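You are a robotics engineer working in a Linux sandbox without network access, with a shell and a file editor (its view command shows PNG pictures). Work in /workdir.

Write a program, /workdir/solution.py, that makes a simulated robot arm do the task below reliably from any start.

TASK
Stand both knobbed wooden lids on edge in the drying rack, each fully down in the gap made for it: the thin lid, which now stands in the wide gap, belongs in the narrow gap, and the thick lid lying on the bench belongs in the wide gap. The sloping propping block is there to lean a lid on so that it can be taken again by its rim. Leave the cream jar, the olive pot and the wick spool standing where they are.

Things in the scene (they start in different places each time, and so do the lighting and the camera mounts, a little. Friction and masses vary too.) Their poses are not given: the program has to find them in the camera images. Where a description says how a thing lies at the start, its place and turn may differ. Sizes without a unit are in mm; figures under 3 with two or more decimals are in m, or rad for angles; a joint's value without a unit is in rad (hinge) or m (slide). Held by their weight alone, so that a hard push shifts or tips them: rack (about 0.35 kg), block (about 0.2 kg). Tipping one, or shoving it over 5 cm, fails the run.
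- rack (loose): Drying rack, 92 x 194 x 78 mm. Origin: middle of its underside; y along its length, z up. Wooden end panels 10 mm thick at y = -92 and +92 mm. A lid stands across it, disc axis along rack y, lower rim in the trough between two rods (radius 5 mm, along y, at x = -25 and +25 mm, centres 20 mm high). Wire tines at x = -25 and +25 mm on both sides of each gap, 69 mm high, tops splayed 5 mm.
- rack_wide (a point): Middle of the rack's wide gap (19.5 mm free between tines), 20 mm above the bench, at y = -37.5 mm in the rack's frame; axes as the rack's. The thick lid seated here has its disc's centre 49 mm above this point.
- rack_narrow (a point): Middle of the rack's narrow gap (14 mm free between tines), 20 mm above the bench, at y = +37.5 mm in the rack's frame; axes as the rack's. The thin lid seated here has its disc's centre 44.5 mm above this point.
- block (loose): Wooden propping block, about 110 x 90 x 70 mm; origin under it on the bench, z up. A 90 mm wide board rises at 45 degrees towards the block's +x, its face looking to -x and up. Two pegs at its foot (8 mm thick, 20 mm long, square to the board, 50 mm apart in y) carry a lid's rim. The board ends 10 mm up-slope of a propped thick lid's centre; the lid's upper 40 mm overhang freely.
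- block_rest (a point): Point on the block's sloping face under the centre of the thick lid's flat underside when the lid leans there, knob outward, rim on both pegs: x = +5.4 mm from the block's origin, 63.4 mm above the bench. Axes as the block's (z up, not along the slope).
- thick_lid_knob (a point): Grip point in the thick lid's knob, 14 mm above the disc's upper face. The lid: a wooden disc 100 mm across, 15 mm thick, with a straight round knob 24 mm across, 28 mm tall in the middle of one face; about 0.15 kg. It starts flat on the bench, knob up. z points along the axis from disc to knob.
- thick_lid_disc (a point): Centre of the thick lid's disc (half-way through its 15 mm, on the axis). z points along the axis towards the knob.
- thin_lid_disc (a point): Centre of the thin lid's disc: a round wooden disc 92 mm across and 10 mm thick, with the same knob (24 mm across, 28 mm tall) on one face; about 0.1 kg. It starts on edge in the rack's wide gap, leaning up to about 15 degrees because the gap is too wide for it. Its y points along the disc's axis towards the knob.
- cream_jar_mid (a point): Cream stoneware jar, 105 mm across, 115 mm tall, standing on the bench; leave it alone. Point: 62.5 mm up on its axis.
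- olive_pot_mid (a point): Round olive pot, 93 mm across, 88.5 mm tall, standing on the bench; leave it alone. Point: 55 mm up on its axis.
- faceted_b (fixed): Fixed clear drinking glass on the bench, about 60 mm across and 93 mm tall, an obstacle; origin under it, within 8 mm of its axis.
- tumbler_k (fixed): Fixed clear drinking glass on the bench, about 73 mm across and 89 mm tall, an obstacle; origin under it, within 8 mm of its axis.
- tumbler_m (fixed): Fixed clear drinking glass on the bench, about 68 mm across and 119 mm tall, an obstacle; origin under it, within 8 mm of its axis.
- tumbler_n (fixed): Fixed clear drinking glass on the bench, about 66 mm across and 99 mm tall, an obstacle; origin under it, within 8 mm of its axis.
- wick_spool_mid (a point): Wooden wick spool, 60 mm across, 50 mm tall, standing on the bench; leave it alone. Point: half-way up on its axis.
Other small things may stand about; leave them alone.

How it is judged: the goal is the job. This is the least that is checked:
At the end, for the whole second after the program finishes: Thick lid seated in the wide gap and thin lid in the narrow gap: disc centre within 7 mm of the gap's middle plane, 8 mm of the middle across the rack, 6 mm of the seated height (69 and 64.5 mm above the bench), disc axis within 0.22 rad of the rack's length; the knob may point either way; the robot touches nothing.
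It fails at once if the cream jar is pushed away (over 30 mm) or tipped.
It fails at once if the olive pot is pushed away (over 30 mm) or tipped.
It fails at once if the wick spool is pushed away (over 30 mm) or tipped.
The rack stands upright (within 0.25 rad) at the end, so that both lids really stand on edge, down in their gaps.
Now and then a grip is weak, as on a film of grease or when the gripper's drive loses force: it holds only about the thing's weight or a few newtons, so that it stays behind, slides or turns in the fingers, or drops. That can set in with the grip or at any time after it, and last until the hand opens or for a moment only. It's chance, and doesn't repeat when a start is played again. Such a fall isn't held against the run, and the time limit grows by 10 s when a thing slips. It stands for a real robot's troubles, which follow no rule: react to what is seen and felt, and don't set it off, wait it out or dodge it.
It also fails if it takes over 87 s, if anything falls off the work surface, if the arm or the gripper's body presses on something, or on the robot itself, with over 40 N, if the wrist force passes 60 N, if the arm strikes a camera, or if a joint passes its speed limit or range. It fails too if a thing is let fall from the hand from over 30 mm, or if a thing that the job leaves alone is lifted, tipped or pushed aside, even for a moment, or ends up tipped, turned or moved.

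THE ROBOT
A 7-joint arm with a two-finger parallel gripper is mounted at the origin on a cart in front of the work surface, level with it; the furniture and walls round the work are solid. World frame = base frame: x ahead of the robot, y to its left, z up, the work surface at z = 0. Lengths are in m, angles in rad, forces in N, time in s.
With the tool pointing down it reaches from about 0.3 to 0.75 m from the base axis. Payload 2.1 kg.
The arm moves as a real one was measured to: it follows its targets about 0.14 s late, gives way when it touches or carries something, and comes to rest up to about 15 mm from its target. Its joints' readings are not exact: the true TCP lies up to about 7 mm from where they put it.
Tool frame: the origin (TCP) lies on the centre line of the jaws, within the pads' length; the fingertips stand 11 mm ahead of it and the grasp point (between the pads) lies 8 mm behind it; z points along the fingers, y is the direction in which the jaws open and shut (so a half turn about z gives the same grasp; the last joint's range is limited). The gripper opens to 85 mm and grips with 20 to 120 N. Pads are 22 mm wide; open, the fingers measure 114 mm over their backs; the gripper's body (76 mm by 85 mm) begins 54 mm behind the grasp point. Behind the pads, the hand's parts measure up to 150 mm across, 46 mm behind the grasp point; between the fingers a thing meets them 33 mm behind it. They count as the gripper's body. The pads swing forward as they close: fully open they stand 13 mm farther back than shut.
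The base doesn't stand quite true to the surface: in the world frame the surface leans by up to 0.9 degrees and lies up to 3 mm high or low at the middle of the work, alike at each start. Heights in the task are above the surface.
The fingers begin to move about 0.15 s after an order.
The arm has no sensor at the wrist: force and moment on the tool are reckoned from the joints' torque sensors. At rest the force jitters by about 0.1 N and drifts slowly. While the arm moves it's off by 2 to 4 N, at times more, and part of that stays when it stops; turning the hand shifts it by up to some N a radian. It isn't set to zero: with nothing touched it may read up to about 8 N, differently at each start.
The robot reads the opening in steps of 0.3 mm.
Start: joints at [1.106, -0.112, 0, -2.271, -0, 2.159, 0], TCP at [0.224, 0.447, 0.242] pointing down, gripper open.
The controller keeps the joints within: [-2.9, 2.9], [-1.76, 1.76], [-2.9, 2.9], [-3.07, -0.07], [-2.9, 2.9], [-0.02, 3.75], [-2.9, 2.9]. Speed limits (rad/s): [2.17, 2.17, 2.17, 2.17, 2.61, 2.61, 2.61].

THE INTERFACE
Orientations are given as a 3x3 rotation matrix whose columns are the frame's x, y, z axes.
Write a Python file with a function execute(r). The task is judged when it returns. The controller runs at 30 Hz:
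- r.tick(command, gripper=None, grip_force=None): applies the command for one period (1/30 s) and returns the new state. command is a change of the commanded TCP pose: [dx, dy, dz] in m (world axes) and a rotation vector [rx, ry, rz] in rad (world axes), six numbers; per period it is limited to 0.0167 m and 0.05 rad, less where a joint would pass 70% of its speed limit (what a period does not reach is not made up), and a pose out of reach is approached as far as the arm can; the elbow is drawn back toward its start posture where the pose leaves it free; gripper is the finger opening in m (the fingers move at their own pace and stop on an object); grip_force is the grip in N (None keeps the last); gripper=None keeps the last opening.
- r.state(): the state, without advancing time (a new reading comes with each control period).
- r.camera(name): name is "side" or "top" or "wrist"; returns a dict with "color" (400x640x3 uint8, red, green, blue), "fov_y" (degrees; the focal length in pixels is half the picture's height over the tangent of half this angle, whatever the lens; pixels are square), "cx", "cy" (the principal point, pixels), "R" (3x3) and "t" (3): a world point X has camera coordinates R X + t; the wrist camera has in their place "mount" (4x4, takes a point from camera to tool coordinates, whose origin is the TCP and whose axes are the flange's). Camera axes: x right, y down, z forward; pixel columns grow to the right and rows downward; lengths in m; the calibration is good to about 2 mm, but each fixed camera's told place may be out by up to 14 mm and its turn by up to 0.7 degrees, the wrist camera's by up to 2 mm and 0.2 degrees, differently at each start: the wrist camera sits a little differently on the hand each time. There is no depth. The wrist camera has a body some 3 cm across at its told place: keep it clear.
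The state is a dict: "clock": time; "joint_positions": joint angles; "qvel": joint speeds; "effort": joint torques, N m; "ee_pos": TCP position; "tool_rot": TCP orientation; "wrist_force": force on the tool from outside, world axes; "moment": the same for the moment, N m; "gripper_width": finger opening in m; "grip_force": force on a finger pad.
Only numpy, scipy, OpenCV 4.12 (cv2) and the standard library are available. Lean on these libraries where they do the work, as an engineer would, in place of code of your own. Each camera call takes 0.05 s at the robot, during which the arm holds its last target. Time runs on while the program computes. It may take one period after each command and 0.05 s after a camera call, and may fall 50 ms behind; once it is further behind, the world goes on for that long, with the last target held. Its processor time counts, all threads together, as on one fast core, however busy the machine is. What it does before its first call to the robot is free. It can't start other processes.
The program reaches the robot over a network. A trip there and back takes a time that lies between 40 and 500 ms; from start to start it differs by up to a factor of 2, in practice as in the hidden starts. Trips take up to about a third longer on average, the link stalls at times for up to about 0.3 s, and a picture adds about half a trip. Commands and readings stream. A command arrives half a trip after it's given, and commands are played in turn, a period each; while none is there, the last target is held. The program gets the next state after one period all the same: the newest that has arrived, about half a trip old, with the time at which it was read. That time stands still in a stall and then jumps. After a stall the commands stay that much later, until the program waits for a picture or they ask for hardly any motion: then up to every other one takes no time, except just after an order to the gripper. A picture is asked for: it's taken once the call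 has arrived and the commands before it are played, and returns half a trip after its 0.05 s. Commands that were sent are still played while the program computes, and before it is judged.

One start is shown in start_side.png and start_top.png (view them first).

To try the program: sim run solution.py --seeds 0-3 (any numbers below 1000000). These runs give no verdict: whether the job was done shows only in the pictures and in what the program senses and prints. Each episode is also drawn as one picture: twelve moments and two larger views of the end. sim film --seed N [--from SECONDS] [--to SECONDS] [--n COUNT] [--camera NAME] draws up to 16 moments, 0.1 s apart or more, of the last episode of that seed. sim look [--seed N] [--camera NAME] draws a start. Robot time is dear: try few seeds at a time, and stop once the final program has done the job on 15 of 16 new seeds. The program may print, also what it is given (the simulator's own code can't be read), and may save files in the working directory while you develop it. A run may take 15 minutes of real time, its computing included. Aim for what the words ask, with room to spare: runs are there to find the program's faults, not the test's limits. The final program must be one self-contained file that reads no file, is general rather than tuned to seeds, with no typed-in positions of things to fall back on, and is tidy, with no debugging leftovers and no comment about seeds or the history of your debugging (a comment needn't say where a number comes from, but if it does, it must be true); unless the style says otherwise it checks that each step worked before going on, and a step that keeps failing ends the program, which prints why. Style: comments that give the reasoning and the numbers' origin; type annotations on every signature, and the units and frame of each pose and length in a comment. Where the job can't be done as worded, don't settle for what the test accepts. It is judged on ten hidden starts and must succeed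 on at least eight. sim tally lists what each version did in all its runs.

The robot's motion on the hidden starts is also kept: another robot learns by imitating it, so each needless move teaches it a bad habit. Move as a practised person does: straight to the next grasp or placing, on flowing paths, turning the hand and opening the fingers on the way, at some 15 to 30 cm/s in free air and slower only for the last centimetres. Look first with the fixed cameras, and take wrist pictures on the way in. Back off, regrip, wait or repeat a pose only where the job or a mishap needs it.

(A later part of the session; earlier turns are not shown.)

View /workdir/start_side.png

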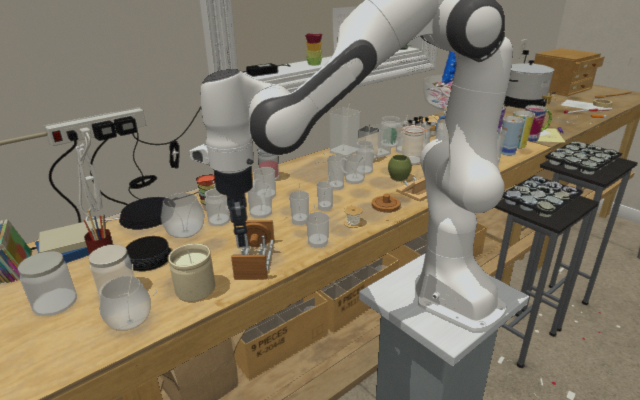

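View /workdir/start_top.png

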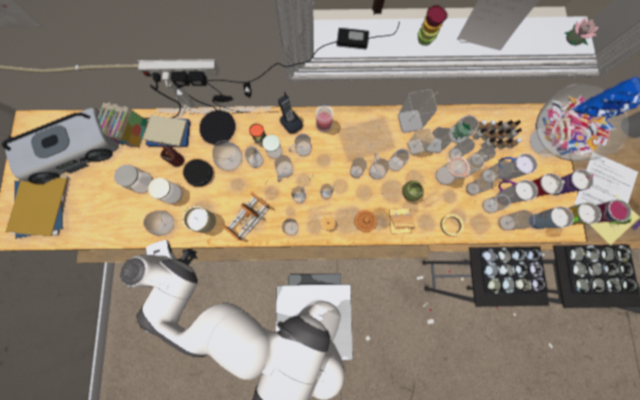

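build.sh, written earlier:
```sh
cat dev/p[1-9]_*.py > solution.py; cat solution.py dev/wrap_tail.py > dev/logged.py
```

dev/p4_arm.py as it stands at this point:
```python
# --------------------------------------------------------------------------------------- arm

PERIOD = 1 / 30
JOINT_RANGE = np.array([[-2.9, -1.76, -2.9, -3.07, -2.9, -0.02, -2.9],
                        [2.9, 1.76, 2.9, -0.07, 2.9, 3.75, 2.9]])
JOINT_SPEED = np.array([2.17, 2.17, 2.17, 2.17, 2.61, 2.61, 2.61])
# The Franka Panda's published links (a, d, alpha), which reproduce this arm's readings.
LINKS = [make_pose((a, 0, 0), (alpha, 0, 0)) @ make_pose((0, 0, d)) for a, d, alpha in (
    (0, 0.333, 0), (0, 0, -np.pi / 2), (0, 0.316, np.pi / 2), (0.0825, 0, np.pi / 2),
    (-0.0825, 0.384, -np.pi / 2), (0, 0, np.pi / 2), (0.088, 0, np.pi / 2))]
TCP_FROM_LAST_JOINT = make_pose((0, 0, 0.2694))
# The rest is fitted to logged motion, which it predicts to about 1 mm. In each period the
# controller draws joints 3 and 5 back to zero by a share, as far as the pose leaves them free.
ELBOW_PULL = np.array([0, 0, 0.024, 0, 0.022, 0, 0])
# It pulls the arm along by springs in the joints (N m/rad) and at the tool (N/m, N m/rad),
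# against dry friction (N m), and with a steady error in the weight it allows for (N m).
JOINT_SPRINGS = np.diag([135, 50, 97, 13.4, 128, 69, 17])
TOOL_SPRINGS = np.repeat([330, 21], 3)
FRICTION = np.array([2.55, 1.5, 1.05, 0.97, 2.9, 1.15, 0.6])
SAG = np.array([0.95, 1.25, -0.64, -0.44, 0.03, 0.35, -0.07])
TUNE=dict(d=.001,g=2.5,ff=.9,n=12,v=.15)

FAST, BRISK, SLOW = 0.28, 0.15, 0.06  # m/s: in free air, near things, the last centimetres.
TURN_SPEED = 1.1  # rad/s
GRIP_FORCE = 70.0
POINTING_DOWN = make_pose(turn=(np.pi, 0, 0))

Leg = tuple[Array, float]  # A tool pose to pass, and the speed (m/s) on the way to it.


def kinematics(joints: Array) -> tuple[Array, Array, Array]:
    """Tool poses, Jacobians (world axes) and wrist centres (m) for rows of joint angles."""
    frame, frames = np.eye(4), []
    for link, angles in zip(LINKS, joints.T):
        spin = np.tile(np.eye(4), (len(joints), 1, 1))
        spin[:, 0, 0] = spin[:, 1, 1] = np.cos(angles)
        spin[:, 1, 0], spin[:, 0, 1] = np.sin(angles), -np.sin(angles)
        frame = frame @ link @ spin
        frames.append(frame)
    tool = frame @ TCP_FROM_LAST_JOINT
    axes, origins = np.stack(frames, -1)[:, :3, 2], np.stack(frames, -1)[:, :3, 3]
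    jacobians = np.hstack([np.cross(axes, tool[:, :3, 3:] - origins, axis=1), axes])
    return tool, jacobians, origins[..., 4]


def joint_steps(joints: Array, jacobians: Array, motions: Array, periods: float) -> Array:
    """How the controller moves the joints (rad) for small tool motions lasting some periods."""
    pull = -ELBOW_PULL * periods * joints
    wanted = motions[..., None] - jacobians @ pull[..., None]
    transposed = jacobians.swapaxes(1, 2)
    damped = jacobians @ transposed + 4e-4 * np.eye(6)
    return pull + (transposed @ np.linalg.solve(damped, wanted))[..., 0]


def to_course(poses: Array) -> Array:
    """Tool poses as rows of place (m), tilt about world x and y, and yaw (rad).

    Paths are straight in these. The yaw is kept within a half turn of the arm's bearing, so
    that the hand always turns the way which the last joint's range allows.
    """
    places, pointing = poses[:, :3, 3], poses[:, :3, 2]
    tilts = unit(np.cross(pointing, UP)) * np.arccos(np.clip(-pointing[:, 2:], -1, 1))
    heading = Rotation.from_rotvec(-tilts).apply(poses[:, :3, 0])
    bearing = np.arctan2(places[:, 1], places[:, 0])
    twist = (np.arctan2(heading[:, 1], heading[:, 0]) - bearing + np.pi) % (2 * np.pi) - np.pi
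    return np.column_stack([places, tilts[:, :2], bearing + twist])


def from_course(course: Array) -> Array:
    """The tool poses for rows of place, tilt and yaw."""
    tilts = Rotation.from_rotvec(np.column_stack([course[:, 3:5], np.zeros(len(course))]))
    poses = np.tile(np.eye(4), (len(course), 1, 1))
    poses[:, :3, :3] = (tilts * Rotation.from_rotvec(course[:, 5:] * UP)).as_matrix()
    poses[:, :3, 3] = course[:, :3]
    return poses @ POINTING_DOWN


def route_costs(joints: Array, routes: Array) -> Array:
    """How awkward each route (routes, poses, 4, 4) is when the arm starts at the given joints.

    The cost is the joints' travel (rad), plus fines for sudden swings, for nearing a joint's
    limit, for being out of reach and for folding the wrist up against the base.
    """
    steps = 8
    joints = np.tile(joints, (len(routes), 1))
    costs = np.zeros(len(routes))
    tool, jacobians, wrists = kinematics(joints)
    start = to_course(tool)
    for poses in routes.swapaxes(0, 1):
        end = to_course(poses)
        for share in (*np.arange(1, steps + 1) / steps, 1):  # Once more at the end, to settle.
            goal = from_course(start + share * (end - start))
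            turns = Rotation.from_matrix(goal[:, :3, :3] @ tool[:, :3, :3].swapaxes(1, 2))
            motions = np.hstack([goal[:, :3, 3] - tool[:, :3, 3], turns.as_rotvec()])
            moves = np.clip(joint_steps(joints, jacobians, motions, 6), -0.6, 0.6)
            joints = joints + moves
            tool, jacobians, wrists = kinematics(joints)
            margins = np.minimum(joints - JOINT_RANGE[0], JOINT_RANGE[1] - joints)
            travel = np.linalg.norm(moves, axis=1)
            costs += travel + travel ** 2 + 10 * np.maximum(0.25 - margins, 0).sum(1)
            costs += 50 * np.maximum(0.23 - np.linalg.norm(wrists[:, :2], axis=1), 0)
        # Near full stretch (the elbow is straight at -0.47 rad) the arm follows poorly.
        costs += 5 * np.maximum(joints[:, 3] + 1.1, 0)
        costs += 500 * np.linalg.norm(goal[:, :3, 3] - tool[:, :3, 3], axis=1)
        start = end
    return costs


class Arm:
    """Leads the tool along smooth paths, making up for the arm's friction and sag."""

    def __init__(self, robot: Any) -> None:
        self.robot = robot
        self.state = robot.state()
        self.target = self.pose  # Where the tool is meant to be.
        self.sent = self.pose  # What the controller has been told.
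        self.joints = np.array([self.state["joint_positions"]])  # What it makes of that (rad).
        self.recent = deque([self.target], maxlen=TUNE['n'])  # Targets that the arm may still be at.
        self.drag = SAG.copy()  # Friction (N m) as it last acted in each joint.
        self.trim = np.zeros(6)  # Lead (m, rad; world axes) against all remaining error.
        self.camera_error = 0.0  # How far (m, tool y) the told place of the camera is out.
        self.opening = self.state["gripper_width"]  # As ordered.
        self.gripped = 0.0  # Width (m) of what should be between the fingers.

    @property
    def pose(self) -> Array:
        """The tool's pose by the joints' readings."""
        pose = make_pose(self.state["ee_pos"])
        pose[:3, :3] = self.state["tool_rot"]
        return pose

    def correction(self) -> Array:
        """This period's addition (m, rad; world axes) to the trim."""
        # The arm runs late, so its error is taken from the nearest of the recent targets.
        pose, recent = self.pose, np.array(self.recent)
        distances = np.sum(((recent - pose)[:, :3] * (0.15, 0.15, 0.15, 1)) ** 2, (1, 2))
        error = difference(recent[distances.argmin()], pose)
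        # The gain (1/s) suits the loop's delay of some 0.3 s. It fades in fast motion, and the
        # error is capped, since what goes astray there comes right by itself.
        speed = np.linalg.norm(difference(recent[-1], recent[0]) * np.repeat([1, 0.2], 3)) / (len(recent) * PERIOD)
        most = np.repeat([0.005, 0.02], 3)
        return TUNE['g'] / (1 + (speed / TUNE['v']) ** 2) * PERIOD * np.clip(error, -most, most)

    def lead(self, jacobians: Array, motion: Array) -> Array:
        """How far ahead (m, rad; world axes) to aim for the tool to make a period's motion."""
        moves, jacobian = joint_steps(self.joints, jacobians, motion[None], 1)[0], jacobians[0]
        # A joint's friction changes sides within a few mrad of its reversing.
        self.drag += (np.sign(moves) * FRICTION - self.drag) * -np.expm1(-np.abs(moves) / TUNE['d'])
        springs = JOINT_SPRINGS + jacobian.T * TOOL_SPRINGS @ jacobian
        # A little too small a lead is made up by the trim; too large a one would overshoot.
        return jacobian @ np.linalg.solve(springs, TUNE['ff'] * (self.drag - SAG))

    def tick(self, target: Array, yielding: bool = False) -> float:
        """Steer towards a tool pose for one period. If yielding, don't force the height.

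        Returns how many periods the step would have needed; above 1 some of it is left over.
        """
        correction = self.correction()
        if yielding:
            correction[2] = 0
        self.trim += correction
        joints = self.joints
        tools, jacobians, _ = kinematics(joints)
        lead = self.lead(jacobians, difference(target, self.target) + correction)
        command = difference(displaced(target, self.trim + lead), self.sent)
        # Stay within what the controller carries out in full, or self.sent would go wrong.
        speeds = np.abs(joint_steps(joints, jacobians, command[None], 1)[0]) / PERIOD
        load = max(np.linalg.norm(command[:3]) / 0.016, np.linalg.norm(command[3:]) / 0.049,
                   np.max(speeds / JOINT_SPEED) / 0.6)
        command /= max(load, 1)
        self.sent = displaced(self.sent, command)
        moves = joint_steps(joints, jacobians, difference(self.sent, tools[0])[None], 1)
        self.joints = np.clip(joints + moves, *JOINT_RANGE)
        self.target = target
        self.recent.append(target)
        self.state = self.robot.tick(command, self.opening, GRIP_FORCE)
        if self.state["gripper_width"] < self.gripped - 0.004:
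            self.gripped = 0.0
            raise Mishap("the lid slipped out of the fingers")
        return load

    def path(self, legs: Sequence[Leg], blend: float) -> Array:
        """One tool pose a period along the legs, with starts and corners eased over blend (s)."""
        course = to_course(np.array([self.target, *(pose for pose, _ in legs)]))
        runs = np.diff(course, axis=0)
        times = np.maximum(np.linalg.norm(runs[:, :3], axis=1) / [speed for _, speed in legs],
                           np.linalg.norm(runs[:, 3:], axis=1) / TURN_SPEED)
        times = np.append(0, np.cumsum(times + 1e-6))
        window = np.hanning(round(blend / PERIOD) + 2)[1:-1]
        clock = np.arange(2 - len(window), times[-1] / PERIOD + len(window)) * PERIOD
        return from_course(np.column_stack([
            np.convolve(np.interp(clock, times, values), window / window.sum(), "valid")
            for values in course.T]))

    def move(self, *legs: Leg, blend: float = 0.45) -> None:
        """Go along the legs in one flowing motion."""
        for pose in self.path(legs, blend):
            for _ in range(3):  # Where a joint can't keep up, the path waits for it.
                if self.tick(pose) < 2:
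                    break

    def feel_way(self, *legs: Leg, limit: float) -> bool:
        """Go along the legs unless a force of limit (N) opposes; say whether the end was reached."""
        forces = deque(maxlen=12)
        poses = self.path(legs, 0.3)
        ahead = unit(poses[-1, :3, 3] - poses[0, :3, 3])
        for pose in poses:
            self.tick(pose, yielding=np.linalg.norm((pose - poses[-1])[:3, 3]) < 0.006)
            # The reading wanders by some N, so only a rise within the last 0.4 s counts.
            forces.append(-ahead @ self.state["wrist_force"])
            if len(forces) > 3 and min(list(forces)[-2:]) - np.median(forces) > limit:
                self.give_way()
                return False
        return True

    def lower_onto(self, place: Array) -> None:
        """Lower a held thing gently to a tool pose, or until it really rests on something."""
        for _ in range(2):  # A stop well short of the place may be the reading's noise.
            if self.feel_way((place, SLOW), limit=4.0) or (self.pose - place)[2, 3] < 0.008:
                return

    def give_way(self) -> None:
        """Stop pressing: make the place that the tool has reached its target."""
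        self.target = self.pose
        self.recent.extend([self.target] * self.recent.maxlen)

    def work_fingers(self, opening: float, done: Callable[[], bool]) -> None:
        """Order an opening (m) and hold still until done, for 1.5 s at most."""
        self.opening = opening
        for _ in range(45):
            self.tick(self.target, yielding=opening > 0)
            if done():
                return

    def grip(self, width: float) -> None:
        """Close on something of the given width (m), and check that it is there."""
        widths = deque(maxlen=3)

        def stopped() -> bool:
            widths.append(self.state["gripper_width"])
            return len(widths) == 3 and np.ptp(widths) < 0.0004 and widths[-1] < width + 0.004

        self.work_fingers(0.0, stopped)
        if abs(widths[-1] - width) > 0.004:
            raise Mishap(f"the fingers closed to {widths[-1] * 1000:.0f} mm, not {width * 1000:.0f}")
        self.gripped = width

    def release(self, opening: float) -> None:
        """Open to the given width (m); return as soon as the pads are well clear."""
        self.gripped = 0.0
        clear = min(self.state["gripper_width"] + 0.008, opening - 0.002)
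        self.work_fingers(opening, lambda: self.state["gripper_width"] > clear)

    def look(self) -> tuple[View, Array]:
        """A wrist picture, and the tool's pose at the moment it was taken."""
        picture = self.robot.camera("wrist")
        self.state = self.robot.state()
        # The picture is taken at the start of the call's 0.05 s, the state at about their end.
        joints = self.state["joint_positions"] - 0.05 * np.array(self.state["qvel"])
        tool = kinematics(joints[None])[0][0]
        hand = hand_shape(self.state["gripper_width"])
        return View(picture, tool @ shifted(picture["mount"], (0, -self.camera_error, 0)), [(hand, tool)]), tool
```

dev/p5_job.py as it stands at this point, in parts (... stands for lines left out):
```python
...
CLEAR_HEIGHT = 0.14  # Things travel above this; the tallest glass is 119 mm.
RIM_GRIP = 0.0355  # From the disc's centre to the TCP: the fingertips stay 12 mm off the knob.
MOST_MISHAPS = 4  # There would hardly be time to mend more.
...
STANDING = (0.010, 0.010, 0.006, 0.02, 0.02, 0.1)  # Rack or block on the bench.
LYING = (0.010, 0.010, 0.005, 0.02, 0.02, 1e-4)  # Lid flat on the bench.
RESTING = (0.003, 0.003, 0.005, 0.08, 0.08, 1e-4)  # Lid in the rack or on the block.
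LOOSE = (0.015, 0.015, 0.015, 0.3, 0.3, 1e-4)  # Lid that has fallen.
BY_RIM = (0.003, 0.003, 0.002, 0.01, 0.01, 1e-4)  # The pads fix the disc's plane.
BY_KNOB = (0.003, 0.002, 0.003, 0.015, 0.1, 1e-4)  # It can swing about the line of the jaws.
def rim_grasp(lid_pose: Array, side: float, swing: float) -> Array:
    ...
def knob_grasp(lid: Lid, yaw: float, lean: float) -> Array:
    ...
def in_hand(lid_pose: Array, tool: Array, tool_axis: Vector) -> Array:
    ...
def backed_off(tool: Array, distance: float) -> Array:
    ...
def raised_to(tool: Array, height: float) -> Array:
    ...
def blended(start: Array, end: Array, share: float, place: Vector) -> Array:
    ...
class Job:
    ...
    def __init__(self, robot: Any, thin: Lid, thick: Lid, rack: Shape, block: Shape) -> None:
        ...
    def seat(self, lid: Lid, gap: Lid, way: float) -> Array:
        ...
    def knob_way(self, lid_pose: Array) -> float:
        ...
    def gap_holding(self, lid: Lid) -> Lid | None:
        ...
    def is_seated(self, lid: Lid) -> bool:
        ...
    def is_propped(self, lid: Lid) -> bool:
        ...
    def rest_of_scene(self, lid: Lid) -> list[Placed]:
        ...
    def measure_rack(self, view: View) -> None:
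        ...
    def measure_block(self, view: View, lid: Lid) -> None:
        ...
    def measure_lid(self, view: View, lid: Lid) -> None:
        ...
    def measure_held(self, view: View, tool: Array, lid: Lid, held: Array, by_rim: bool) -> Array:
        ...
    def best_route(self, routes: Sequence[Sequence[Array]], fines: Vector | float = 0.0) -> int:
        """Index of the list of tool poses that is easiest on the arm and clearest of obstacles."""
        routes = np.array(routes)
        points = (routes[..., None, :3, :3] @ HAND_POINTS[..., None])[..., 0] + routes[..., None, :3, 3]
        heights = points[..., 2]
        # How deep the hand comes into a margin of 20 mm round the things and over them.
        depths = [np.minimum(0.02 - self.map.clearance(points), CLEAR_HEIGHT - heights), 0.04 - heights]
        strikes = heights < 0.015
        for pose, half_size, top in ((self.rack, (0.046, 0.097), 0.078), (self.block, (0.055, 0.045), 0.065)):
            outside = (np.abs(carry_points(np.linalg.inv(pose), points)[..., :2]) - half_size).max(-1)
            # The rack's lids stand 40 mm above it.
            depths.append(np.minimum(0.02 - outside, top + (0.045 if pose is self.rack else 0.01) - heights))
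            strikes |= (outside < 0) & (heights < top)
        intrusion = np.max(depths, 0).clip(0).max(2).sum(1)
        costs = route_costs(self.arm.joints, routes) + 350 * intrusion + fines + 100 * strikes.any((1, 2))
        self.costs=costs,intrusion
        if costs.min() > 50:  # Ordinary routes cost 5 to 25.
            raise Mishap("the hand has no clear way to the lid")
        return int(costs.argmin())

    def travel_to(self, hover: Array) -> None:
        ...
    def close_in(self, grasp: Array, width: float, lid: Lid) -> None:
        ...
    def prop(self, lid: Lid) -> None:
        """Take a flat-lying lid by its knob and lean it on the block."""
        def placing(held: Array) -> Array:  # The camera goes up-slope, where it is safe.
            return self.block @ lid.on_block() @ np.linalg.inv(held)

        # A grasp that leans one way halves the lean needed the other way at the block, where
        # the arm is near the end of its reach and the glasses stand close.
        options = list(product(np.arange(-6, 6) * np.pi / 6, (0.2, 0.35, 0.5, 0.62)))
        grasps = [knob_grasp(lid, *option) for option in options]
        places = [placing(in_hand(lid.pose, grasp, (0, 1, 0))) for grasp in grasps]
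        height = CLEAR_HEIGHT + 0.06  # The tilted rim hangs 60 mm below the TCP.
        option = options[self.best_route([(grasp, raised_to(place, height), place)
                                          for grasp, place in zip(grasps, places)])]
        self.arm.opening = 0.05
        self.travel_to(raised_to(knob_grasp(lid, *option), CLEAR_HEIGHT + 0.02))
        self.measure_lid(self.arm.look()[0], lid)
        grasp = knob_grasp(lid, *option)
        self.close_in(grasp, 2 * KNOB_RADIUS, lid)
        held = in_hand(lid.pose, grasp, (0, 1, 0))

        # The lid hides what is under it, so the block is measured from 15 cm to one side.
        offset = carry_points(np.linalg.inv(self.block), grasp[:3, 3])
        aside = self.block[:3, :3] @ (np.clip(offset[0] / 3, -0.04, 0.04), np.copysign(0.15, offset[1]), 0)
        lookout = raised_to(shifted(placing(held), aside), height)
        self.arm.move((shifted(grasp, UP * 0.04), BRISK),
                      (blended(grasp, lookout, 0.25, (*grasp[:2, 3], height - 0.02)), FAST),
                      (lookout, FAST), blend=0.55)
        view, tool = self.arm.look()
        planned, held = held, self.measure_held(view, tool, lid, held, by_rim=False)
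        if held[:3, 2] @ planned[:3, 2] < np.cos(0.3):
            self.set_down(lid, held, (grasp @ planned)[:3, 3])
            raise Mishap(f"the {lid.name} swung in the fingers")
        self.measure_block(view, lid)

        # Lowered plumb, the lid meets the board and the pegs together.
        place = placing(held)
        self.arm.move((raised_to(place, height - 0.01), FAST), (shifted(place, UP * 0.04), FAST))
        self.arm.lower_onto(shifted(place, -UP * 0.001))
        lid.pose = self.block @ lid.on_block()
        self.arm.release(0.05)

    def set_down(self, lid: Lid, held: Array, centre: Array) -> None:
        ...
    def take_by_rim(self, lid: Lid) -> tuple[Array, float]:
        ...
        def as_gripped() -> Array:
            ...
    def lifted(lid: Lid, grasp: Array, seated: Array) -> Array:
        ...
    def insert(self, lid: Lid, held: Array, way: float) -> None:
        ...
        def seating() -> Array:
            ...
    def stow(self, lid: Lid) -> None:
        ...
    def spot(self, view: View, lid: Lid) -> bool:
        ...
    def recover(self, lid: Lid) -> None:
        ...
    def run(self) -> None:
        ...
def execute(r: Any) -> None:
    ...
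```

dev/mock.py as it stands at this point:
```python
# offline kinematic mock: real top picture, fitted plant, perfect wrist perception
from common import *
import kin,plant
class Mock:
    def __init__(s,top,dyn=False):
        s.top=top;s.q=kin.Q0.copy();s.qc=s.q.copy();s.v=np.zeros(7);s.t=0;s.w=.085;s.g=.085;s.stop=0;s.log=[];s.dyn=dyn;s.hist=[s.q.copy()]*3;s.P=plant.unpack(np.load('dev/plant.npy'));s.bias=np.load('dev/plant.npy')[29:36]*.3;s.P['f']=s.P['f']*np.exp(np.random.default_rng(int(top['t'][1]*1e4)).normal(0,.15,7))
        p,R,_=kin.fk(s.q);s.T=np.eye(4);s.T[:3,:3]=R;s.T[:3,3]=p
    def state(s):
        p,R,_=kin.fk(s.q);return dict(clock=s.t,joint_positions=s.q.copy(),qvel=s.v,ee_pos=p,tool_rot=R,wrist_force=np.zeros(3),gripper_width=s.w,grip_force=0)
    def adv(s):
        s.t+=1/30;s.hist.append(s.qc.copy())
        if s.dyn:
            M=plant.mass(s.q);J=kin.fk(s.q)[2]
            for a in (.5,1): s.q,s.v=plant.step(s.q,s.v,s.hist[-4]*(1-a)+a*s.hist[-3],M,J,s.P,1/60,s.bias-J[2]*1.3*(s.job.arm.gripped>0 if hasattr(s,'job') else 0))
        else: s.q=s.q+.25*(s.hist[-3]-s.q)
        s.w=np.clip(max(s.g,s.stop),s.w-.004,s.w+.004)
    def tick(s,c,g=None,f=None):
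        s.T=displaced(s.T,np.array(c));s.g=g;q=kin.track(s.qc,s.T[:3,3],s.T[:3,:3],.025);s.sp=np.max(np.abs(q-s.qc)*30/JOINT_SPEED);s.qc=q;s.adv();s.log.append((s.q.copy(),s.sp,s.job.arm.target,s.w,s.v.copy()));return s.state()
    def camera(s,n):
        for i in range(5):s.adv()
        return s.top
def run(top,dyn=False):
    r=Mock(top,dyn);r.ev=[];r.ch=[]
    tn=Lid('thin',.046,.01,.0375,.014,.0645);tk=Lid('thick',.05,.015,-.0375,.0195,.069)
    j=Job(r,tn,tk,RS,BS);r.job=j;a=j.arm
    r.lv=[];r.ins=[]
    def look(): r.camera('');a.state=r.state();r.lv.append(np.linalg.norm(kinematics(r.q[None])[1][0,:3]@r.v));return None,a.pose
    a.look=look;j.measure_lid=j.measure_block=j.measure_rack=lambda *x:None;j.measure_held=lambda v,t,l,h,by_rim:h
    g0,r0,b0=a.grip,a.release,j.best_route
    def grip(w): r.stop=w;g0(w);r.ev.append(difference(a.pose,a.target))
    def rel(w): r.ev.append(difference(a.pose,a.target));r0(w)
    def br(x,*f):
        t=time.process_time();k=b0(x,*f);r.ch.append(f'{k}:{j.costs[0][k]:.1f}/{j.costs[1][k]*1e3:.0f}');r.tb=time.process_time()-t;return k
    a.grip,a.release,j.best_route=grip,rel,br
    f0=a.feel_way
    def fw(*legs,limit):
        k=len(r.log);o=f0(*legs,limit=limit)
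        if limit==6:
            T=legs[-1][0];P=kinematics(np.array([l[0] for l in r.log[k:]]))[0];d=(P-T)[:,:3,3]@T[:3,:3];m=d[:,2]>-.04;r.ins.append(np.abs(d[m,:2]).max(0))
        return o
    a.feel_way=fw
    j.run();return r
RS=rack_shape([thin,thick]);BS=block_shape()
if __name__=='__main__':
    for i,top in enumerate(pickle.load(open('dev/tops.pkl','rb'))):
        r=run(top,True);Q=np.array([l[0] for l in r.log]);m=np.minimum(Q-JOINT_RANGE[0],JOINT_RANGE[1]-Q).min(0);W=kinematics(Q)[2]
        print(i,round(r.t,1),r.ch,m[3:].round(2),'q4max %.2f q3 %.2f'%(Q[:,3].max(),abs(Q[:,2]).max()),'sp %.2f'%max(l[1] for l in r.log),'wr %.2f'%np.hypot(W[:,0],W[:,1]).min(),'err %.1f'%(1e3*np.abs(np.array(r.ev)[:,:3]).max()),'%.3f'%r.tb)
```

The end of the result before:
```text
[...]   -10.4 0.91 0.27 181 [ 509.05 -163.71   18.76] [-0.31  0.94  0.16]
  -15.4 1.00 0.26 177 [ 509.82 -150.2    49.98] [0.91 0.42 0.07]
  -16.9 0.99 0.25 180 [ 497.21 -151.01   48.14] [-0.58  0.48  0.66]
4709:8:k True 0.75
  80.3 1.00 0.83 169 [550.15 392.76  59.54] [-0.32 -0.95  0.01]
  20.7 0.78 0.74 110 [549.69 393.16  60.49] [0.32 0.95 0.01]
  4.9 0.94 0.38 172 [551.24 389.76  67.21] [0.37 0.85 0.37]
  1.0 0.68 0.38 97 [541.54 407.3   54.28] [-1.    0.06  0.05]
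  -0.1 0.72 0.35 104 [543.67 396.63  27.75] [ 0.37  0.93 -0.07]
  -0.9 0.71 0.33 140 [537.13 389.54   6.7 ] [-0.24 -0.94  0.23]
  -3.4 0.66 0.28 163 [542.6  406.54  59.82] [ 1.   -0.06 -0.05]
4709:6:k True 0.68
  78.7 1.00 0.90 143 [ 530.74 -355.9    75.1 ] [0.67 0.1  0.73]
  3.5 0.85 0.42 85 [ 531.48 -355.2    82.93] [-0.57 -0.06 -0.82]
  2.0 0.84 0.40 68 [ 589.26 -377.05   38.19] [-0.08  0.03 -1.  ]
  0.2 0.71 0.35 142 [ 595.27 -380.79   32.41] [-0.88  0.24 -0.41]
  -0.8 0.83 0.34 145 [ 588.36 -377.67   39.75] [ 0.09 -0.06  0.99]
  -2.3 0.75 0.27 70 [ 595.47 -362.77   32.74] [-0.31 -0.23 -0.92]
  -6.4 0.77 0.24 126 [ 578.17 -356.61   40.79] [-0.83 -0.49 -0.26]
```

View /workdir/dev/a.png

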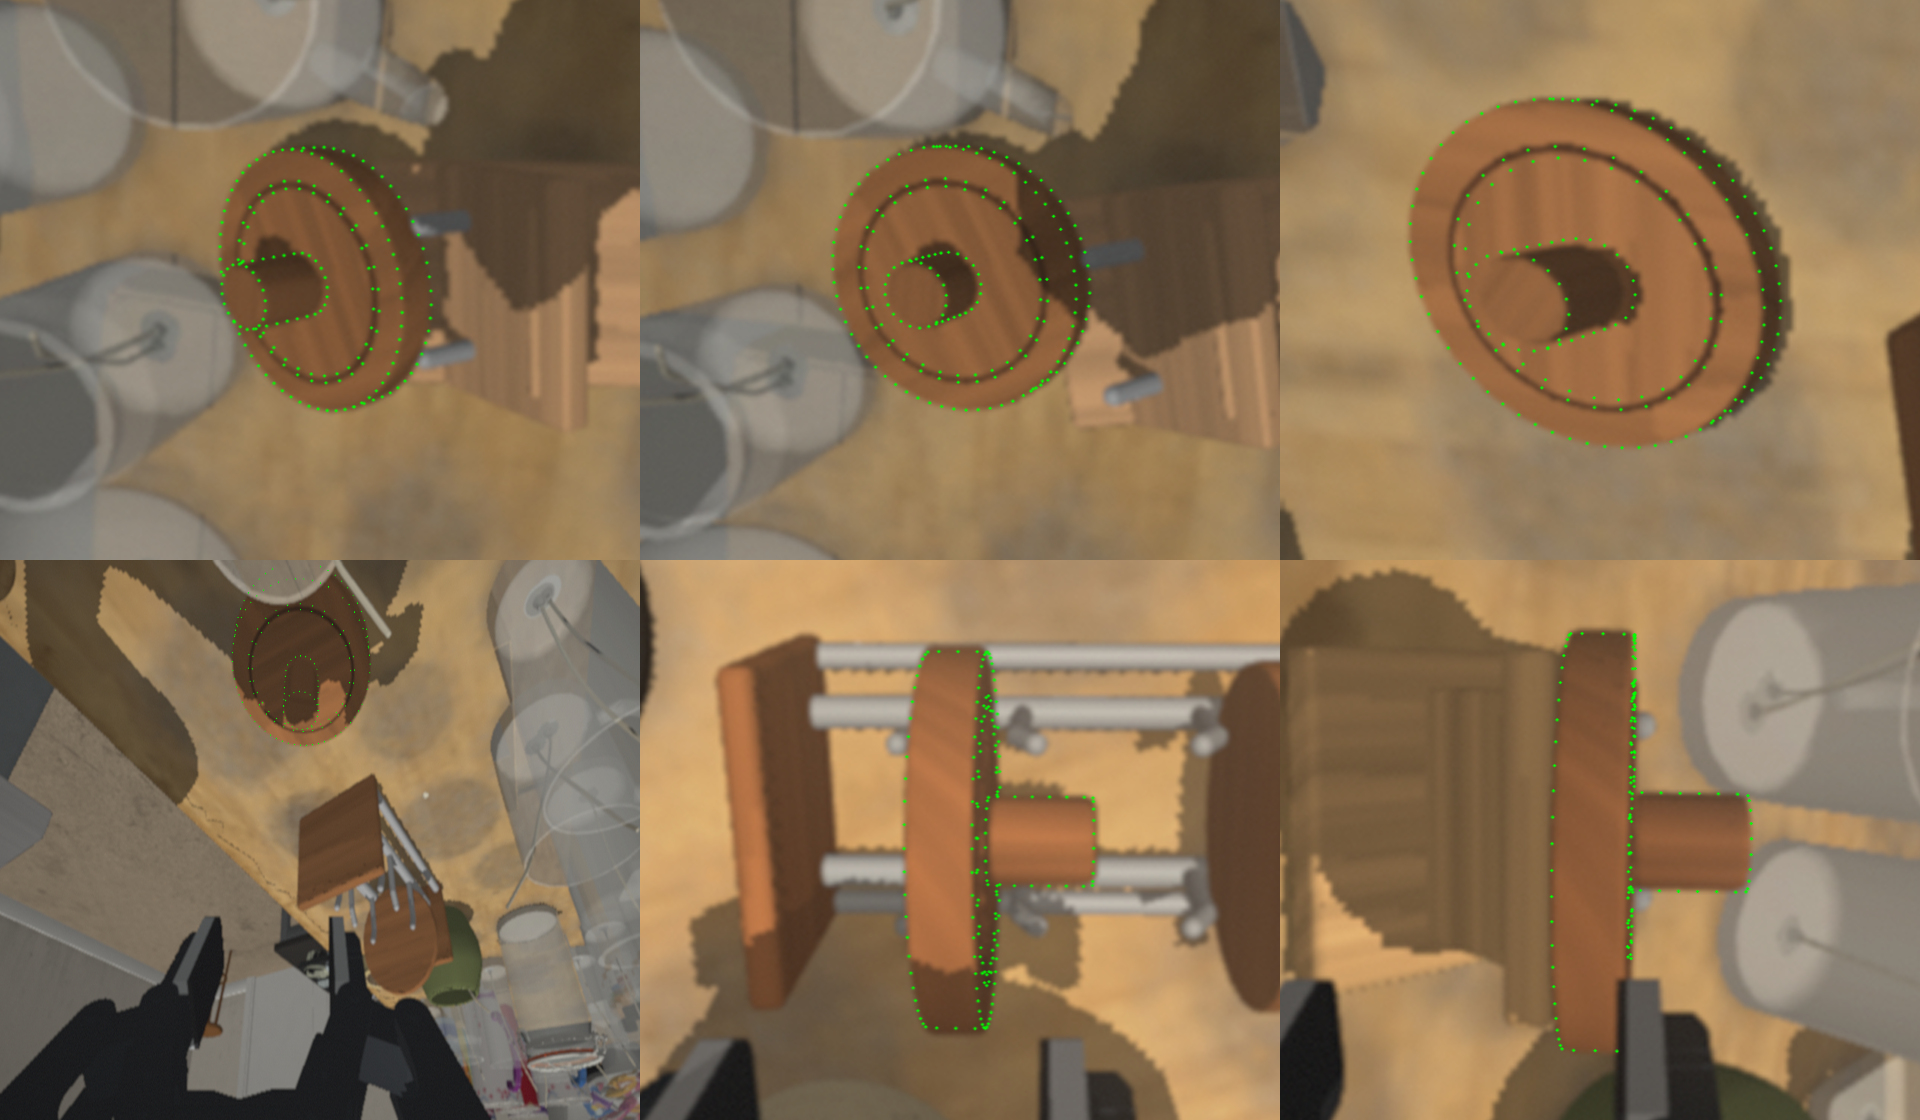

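```bash
cd /workdir; python3 - <<'EOF'
def sub(s,a,b):
    assert s.count(a)==1,(a,s.count(a)); return s.replace(a,b)
s=open('dev/p4_arm.py').read()
s=sub(s,"TUNE=dict(d=.001,g=2.5,ff=.9,n=12,v=.15)\n","")
for k,v in dict(d='0.001',g='2.5',ff='0.9',n='14',v='0.08').items(): s=sub(s,f"TUNE['{k}']",v)
open('dev/p4_arm.py','w').write(s)
s=open('dev/p5_job.py').read()
a=s.index("        # How deep the hand comes");b=s.index("        self.costs=")
s=s[:a]+'''        # Each obstacle as the level distance of the points from it, and its height with a margin.
        obstacles = [(self.map.clearance(points), CLEAR_HEIGHT)]
        strikes = heights < 0.015
        for pose, half_size, top, load in ((self.rack, (0.046, 0.097), 0.078, 0.045),
                                           (self.block, (0.055, 0.045), 0.065, 0.010)):
            outside = (np.abs(carry_points(np.linalg.inv(pose), points)[..., :2]) - half_size).max(-1)
            obstacles.append((outside, top + load))
            strikes |= (outside < 0) & (heights < top)
        # Coming within 25 mm of one counts the more, the farther below its top the hand is.
        # The spool has the bench's colour and isn't on the map, so it may be anywhere.
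        depths = [np.clip(1 - away / 0.025, 0, 1) * (top - heights) for away, top in obstacles]
        intrusion = np.max([*depths, 0.5 * (0.06 - heights)], 0).clip(0).max(2).sum(1)
        costs = route_costs(self.arm.joints, routes) + 250 * intrusion + fines + 100 * strikes.any((1, 2))
'''+s[b:]
s=sub(s,"np.arange(-6, 6) * np.pi / 6","np.arange(-9, 9) * np.pi / 9")
s=sub(s,"[(grasp, raised_to(place, height), place)\n","[(backed_off(grasp, 0.035), grasp, raised_to(place, height), place)\n")
open('dev/p5_job.py','w').write(s)
s=open('dev/mock.py').read()
s=s.replace("r.tb=time","r.routes.append(np.array(x[k]));r.tb=time").replace("r.ch=[]","r.ch=[];r.routes=[]")
a=s.index("if __name__")
s=s[:a]+'''def one(i):
    top=TOPS[i];r=run(top,True);Q=np.array([l[0] for l in r.log]);m=np.minimum(Q-JOINT_RANGE[0],JOINT_RANGE[1]-Q).min(0);W=kinematics(Q)[2];P=kinematics(Q)[0]
    pts=(P[:,None,:3,:3]@HAND_POINTS[...,None])[...,0]+P[:,None,:3,3];cl=r.job.map.clearance(pts);rk=carry_points(np.linalg.inv(r.job.rack),pts)
    near=(cl<.008)&((np.abs(rk[...,:2])-(.07,.11)).max(-1)>0);zmin=pts[...,2][near].min() if near.any() else 1
    v=r.job.map.view;im=cv2.resize(top['color'][...,::-1],None,fx=3,fy=3,interpolation=cv2.INTER_CUBIC)
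    low=pts[pts[...,2]<.125]
    for p in low[np.argsort(-low[:,2])]:
        u=(v.project(np.r_[p[:2],.04])*3+1).astype(int);cv2.circle(im,tuple(u.tolist()),1,(0,0,255) if p[2]<.095 else (255,0,0),-1)
    cv2.putText(im,str(i),(570,470),0,1,(255,255,255),2)
    return f"{i} {r.t:.1f} {r.ch} {m[3:].round(2)} q4max {Q[:,3].max():.2f} wr {np.hypot(W[:,0],W[:,1]).min():.2f} err {1e3*np.abs(np.array(r.ev)[:,:3]).max():.1f} zmin {zmin*1e3:.0f}",zmin,im[440:780,560:1380]
TOPS=pickle.load(open('dev/tops.pkl','rb'))
if __name__=='__main__':
    from multiprocessing import Pool
    O=Pool(4).map(one,range(60));[print(o[0]) for o in O];cv2.imwrite('dev/a.png',tile([o[2] for o in sorted(O,key=lambda o:o[1])[:10]],2))
'''
open('dev/mock.py','w').write(s)
EOF
sh dev/build.sh; OMP_NUM_THREADS=1 python3 dev/mock.py
```

View /workdir/dev/a.png

```text
0 29.4 ['0:10.0/15', '8:13.1/25', '11:10.0/2'] [0.33 1.33 1.13 0.47] q4max -0.98 wr 0.27 err 3.9 zmin 121
1 27.8 ['1:6.3/15', '33:8.1/8', '7:9.2/0'] [0.57 1.64 0.58 0.74] q4max -1.23 wr 0.37 err 3.2 zmin 144
2 29.6 ['0:9.6/15', '12:8.7/16', '12:8.4/0'] [0.37 1.69 1.23 0.78] q4max -1.33 wr 0.28 err 2.7 zmin 121
3 29.7 ['1:10.9/15', '18:7.8/10', '13:10.0/0'] [0.27 1.66 1.25 0.53] q4max -1.86 wr 0.25 err 3.2 zmin 139
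4 26.3 ['1:5.3/15', '28:7.7/4', '8:9.8/2'] [0.33 1.35 0.69 2.28] q4max -1.09 wr 0.31 err 3.5 zmin 153
5 28.7 ['0:15.0/15', '20:6.7/4', '12:8.1/0'] [0.22 1.82 0.96 1.18] q4max -1.41 wr 0.23 err 3.2 zmin 165
6 28.7 ['0:14.6/15', '28:6.0/4', '12:9.9/0'] [0.26 1.61 0.8  2.33] q4max -1.25 wr 0.24 err 3.9 zmin 205
7 27.6 ['1:5.7/15', '48:7.1/4', '4:9.9/0'] [0.28 1.46 1.1  0.95] q4max -1.58 wr 0.26 err 3.4 zmin 186
8 28.0 ['1:9.6/15', '28:4.6/4', '11:9.4/2'] [0.32 1.71 0.84 2.12] q4max -1.81 wr 0.27 err 2.7 zmin 205
9 28.4 ['1:8.7/15', '28:6.2/4', '11:12.0/2'] [0.25 1.02 0.77 2.07] q4max -1.45 wr 0.26 err 3.1 zmin 160
10 27.1 ['1:5.2/15', '29:8.7/5', '4:8.7/0'] [0.41 1.65 0.51 2.16] q4max -1.21 wr 0.31 err 3.0 zmin 180
11 26.0 ['1:5.5/15', '32:5.7/4', '8:9.8/2'] [0.33 1.43 0.69 2.34] q4max -1.53 wr 0.28 err 3.9 zmin 187
12 27.3 ['1:5.8/15', '57:8.6/5', '6:8.0/0'] [0.5  1.45 1.15 0.33] q4max -1.28 wr 0.34 err 3.3 zmin 180
13 27.3 ['1:6.1/15', '57:8.1/5', '6:9.0/0'] [0.32 1.34 1.12 0.43] q4max -1.28 wr 0.27 err 3.6 zmin 181
14 28.3 ['1:6.6/15', '24:5.8/4', '3:13.6/16'] [0.38 1.39 0.83 1.11] q4max -1.57 wr 0.30 err 3.5 zmin 123
15 25.8 ['1:5.3/15', '32:6.1/4', '6:8.9/0'] [0.27 1.43 0.66 2.27] q4max -1.43 wr 0.29 err 4.2 zmin 182
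16 28.2 ['0:6.7/15', '24:6.2/4', '6:7.5/0'] [0.41 1.83 0.83 1.28] q4max -1.81 wr 0.30 err 2.9 zmin 183
17 28.6 ['0:6.5/15', '24:6.0/4', '4:10.0/0'] [0.26 1.33 0.91 1.15] q4max -1.37 wr 0.26 err 3.2 zmin 184
18 27.6 ['1:5.3/15', '28:8.0/6', '4:14.1/0'] [0.28 1.25 0.71 2.14] q4max -1.20 wr 0.26 err 3.7 zmin 139
19 26.6 ['1:5.2/15', '28:6.4/4', '4:9.8/0'] [0.33 1.39 0.71 2.13] q4max -1.45 wr 0.28 err 3.3 zmin 183
20 31.2 ['1:12.5/15', '16:6.4/4', '11:13.1/2'] [0.21 1.15 1.05 0.57] q4max -1.60 wr 0.24 err 3.6 zmin 186
21 29.4 ['0:9.7/15', '12:5.7/4', '12:7.4/0'] [0.3  1.74 1.12 0.67] q4max -1.56 wr 0.26 err 3.3 zmin 199
22 27.5 ['0:5.7/15', '28:8.2/11', '7:7.3/0'] [0.6  1.99 0.86 2.11] q4max -1.12 wr 0.37 err 2.9 zmin 140
23 26.8 ['1:5.3/15', '29:8.3/6', '6:9.3/0'] [0.33 1.34 0.52 2.26] q4max -1.35 wr 0.28 err 3.2 zmin 161
24 29.9 ['1:10.3/15', '21:8.9/6', '12:9.1/0'] [0.3  1.57 1.02 0.3 ] q4max -1.11 wr 0.26 err 2.2 zmin 174
25 28.7 ['0:11.9/15', '25:9.9/5', '10:10.7/2'] [0.31 1.35 0.83 1.18] q4max -1.24 wr 0.26 err 2.9 zmin 208
26 27.1 ['0:6.3/15', '32:6.9/4', '7:8.7/0'] [0.31 1.47 0.67 1.91] q4max -1.32 wr 0.30 err 3.8 zmin 181
27 27.3 ['1:6.7/15', '54:9.0/6', '6:7.9/0'] [0.45 1.58 1.19 0.36] q4max -1.28 wr 0.32 err 2.4 zmin 179
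28 26.4 ['1:5.4/15', '32:8.3/9', '6:9.8/4'] [0.28 1.93 0.67 2.12] q4max -1.17 wr 0.28 err 3.8 zmin 132
29 27.5 ['1:6.0/15', '52:8.1/4', '6:8.7/0'] [0.35 1.48 1.13 0.63] q4max -1.48 wr 0.29 err 3.6 zmin 185
30 29.2 ['1:10.3/15', '16:5.5/4', '13:8.7/0'] [0.3  1.59 1.03 0.96] q4max -1.66 wr 0.26 err 3.8 zmin 220
31 27.4 ['0:5.7/15', '55:13.4/8', '7:8.3/0'] [0.42 1.48 1.1  0.28] q4max -1.27 wr 0.31 err 3.6 zmin 173
32 29.5 ['0:11.3/15', '22:10.4/6', '10:11.4/2'] [0.3  1.3  1.05 0.72] q4max -1.25 wr 0.26 err 2.3 zmin 201
33 27.4 ['1:6.4/15', '53:7.8/6', '4:10.3/9'] [0.34 1.51 1.18 0.51] q4max -1.24 wr 0.28 err 3.8 zmin 123
34 29.5 ['1:11.5/15', '16:5.3/4', '11:12.9/2'] [0.24 1.09 1.03 1.32] q4max -1.61 wr 0.26 err 3.2 zmin 209
35 29.1 ['1:10.1/15', '32:8.5/5', '11:13.3/2'] [0.32 1.11 0.72 2.35] q4max -1.16 wr 0.28 err 4.6 zmin 150
36 28.3 ['0:6.2/15', '24:7.1/8', '4:7.6/0'] [0.48 1.74 0.89 0.84] q4max -1.33 wr 0.32 err 3.2 zmin 183
37 28.0 ['1:9.2/15', '17:7.2/5', '13:7.6/0'] [0.33 1.49 1.15 0.7 ] q4max -1.34 wr 0.27 err 3.5 zmin 205
38 27.2 ['0:5.6/15', '32:6.3/4', '7:9.3/0'] [0.41 1.69 0.76 2.19] q4max -1.23 wr 0.31 err 3.8 zmin 184
39 28.2 ['0:12.4/15', '24:4.7/4', '12:9.3/0'] [0.27 1.37 0.94 2.07] q4max -1.63 wr 0.24 err 3.2 zmin 202
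40 30.0 ['0:12.9/15', '18:7.5/10', '10:8.4/2'] [0.23 1.52 1.2  0.82] q4max -1.52 wr 0.23 err 2.8 zmin 197
41 27.4 ['0:6.7/15', '58:8.6/9', '5:8.1/0'] [0.37 1.4  1.14 0.27] q4max -1.84 wr 0.30 err 2.8 zmin 163
42 29.2 ['1:9.1/15', '16:7.4/4', '11:10.7/2'] [0.37 1.15 1.05 0.77] q4max -1.13 wr 0.28 err 4.2 zmin 197
43 27.3 ['1:8.4/15', '32:5.8/4', '13:8.0/0'] [0.29 1.42 0.67 2.23] q4max -1.59 wr 0.29 err 4.0 zmin 225
44 28.2 ['1:9.4/15', '32:6.4/4', '11:10.4/2'] [0.31 1.51 0.7  2.35] q4max -1.56 wr 0.27 err 3.6 zmin 215
45 26.9 ['0:7.2/15', '57:6.9/6', '7:6.7/0'] [0.65 1.81 1.31 0.36] q4max -1.65 wr 0.39 err 3.0 zmin 161
46 30.6 ['1:10.8/15', '36:7.5/4', '11:15.5/2'] [0.16 1.22 0.79 1.23] q4max -1.73 wr 0.23 err 3.8 zmin 224
47 27.0 ['1:5.3/15', '55:10.2/9', '4:7.4/0'] [0.46 1.56 1.18 0.28] q4max -1.67 wr 0.32 err 2.0 zmin 137
48 29.4 ['1:10.5/15', '16:6.8/4', '13:10.6/0'] [0.31 1.34 0.98 0.98] q4max -1.50 wr 0.27 err 3.8 zmin 206
49 27.3 ['0:5.5/15', '28:7.6/4', '7:27.2/79'] [0.52 2.19 0.78 1.93] q4max -1.02 wr 0.36 err 2.1 zmin 78
50 28.1 ['1:5.9/15', '28:6.8/4', '7:10.2/1'] [0.33 1.62 0.68 0.5 ] q4max -1.35 wr 0.30 err 3.2 zmin 201
51 27.7 ['1:5.7/15', '47:12.8/8', '8:12.6/2'] [0.5  1.65 1.04 0.55] q4max -1.08 wr 0.36 err 2.3 zmin 185
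52 27.4 ['1:5.5/15', '36:7.6/7', '9:16.2/2'] [0.14 1.56 0.66 0.5 ] q4max -1.83 wr 0.21 err 4.3 zmin 182
53 28.2 ['1:11.1/15', '32:6.9/4', '11:9.9/2'] [0.31 1.49 0.67 2.38] q4max -1.42 wr 0.27 err 4.0 zmin 204
54 27.6 ['0:5.2/15', '55:15.0/8', '9:27.7/52'] [0.45 1.76 1.2  0.3 ] q4max -1.02 wr 0.33 err 2.1 zmin 87
55 29.0 ['0:11.5/15', '32:7.6/4', '10:13.0/2'] [0.3  0.86 0.69 1.97] q4max -1.38 wr 0.26 err 4.1 zmin 193
56 28.6 ['1:9.9/15', '20:5.3/4', '13:9.3/0'] [0.32 1.36 1.01 1.6 ] q4max -1.31 wr 0.26 err 4.4 zmin 196
57 27.9 ['0:13.6/15', '32:6.6/6', '10:10.3/2'] [0.25 1.23 0.7  2.34] q4max -1.39 wr 0.24 err 4.1 zmin 146
58 28.4 ['0:9.6/15', '24:10.0/18', '14:9.9/8'] [0.27 1.61 0.97 1.61] q4max -1.00 wr 0.25 err 3.5 zmin 127
59 29.7 ['0:6.1/13', '13:9.5/5', '4:8.4/0'] [0.52 1.81 1.21 0.56] q4max -1.28 wr 0.34 err 2.7 zmin 168
```

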